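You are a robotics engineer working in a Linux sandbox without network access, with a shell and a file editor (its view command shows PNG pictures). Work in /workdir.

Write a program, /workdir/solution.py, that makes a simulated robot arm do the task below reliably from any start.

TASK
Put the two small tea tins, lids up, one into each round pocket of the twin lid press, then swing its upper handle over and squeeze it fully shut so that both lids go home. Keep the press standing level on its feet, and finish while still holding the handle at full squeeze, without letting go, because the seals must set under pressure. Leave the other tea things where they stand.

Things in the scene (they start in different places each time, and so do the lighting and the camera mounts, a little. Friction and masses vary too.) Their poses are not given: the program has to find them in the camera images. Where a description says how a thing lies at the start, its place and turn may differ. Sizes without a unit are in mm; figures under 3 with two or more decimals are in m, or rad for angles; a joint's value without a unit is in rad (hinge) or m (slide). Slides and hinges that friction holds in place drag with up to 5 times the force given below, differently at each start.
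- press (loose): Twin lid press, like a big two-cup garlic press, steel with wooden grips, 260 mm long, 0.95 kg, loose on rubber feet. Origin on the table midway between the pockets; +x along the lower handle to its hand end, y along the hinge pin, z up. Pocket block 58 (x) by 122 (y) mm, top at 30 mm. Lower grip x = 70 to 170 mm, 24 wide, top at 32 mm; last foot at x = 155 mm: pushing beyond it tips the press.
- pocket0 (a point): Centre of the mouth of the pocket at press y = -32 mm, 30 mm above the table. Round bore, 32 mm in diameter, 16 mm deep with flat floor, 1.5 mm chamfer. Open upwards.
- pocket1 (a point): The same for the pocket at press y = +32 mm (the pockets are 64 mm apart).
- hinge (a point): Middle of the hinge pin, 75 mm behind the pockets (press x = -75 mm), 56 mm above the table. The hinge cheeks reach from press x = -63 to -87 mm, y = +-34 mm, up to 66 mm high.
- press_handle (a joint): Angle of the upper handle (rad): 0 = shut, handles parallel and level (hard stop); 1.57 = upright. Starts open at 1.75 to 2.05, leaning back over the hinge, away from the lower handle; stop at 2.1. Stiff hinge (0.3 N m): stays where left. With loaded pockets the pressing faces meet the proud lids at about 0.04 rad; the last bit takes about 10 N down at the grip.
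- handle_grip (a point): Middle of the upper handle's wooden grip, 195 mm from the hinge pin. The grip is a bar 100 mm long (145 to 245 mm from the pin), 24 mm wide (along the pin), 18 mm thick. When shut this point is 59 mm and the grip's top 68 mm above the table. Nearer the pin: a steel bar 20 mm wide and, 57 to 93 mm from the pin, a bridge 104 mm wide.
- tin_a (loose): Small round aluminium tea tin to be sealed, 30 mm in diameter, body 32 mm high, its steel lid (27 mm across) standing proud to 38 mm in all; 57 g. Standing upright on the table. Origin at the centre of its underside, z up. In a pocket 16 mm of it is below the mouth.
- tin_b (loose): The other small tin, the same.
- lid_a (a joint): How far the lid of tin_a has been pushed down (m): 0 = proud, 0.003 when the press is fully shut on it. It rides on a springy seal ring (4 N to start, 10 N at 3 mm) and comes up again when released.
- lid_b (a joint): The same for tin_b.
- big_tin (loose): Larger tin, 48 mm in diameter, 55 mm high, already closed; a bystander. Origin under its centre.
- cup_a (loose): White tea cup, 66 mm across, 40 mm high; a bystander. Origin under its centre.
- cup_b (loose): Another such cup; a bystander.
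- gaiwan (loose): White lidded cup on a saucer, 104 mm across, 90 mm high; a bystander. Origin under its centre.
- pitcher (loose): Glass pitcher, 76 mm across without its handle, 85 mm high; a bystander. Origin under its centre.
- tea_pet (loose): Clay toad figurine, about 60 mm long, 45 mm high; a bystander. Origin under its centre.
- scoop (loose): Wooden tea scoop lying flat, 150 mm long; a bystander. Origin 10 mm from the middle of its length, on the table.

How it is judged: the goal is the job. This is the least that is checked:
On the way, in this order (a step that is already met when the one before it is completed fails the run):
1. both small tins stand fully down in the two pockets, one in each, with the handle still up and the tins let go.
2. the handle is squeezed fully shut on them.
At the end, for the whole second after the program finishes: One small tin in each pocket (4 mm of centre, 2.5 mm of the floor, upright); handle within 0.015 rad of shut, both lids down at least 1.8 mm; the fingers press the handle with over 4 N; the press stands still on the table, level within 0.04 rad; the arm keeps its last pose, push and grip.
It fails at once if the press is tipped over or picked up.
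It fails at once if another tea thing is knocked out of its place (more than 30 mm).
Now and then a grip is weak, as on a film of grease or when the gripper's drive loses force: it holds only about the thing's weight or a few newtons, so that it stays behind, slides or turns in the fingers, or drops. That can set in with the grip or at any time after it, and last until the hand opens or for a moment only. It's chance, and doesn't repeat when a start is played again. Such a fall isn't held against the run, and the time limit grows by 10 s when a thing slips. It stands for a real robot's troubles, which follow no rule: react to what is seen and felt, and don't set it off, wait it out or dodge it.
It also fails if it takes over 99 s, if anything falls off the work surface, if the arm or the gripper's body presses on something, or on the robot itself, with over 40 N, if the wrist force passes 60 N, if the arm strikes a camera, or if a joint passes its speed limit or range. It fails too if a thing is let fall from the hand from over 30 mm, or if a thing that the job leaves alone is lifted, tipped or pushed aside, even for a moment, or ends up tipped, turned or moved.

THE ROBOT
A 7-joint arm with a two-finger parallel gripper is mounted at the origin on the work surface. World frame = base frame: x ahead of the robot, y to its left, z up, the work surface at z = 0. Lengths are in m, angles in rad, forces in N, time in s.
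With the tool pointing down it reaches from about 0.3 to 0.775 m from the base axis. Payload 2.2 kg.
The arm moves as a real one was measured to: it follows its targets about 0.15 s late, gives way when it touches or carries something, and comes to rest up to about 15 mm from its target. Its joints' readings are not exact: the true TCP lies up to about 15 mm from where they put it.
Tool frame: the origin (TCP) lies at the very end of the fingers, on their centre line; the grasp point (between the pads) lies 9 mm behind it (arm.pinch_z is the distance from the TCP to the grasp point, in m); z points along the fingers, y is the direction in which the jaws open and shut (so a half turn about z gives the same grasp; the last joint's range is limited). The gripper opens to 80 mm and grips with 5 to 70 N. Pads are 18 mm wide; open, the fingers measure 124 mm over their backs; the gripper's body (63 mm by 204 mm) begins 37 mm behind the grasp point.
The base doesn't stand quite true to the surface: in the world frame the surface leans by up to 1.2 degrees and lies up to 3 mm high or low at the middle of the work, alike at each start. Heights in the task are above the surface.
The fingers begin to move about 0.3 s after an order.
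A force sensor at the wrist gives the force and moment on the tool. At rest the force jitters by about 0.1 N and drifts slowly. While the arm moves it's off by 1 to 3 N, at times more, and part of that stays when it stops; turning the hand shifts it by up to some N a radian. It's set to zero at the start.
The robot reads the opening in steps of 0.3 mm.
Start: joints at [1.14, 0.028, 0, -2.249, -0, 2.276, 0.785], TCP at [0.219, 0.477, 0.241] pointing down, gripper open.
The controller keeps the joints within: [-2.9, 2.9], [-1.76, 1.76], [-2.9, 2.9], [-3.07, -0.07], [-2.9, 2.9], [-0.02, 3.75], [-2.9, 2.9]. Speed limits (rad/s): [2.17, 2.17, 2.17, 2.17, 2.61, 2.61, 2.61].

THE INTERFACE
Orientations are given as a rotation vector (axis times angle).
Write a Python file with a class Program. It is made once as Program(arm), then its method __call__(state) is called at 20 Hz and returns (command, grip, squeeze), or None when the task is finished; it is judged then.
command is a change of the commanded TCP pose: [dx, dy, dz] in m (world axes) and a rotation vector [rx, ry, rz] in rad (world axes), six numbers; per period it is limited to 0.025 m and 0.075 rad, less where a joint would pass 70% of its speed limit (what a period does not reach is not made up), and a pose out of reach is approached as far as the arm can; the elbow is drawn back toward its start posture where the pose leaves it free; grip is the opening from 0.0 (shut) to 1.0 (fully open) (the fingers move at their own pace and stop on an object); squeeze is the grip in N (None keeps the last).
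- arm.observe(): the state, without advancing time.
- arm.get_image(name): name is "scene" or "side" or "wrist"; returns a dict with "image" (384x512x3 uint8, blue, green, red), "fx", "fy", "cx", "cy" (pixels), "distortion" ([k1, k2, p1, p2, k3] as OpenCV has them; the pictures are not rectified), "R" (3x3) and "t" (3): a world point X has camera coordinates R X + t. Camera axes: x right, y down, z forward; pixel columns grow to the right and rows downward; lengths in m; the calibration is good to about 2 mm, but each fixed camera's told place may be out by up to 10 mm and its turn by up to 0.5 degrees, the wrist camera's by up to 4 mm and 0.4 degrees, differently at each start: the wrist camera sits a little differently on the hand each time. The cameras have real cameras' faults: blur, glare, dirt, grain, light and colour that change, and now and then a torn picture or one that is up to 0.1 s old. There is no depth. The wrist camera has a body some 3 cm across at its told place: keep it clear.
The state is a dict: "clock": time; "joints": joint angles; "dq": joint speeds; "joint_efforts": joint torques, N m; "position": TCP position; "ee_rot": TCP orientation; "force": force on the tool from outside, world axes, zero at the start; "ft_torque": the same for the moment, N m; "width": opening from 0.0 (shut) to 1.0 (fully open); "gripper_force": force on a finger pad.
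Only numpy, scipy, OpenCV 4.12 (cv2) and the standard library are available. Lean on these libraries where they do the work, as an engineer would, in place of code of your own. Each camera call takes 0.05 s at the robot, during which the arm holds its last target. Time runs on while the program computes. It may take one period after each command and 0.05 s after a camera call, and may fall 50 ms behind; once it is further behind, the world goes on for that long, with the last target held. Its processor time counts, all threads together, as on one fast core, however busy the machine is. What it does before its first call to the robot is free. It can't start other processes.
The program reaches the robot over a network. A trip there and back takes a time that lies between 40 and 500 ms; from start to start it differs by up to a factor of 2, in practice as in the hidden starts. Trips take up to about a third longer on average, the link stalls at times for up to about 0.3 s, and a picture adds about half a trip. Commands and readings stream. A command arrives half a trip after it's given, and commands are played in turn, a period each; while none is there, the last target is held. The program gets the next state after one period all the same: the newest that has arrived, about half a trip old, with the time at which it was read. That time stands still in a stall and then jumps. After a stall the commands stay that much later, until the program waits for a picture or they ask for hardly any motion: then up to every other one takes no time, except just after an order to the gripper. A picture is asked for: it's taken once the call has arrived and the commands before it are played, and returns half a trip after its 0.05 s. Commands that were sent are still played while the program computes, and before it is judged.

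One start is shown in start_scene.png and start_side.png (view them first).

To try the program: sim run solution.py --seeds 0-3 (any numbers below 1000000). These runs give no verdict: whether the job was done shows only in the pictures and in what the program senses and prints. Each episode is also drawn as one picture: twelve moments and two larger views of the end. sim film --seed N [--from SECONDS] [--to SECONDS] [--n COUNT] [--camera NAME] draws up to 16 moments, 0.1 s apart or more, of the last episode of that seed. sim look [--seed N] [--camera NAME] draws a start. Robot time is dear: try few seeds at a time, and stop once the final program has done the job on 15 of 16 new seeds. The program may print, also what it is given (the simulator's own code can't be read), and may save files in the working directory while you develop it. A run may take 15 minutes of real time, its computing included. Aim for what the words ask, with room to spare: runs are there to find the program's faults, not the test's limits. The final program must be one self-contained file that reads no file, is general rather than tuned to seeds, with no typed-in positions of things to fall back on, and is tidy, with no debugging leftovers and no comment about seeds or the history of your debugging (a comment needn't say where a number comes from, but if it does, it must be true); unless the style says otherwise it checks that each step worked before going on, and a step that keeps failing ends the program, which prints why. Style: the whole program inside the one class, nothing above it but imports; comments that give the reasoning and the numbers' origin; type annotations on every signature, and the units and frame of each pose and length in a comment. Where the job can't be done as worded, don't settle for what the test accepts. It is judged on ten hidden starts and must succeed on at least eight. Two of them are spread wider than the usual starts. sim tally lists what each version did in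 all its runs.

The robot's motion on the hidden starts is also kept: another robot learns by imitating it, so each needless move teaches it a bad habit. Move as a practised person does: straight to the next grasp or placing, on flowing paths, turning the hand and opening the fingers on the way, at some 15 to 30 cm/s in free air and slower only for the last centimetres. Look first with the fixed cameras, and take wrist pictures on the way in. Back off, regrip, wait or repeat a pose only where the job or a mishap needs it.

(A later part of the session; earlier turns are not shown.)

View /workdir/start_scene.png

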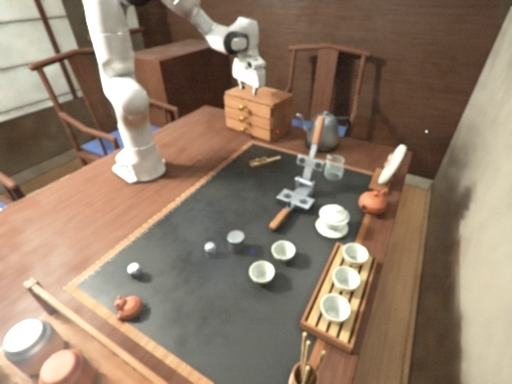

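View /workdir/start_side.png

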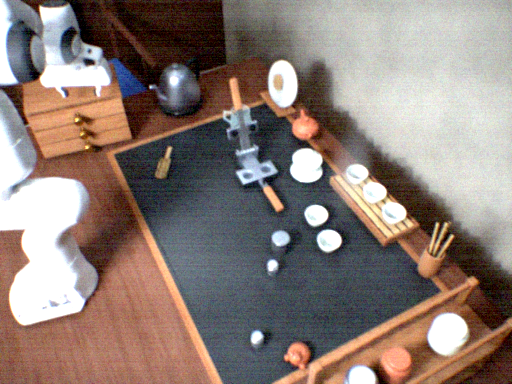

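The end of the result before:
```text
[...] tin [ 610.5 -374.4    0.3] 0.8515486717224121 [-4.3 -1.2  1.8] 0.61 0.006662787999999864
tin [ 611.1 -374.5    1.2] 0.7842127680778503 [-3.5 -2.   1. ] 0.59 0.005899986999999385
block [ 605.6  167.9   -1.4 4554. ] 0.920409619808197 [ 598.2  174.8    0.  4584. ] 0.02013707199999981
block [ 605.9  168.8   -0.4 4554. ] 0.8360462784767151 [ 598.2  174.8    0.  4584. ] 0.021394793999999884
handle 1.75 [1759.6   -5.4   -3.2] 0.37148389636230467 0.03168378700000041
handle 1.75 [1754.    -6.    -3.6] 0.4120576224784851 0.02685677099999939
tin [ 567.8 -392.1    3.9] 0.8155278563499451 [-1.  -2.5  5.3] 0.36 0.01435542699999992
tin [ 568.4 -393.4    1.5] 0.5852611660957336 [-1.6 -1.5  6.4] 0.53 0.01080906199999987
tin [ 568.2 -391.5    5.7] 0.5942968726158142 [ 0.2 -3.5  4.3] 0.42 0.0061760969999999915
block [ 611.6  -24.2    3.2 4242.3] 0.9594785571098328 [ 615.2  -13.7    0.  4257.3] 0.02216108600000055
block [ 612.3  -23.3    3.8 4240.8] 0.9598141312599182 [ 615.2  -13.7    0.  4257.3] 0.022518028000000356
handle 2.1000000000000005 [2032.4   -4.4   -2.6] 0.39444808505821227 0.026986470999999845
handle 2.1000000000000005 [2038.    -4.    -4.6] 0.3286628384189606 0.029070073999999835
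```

View /workdir/pics/a.png

View /workdir/pics/b.png

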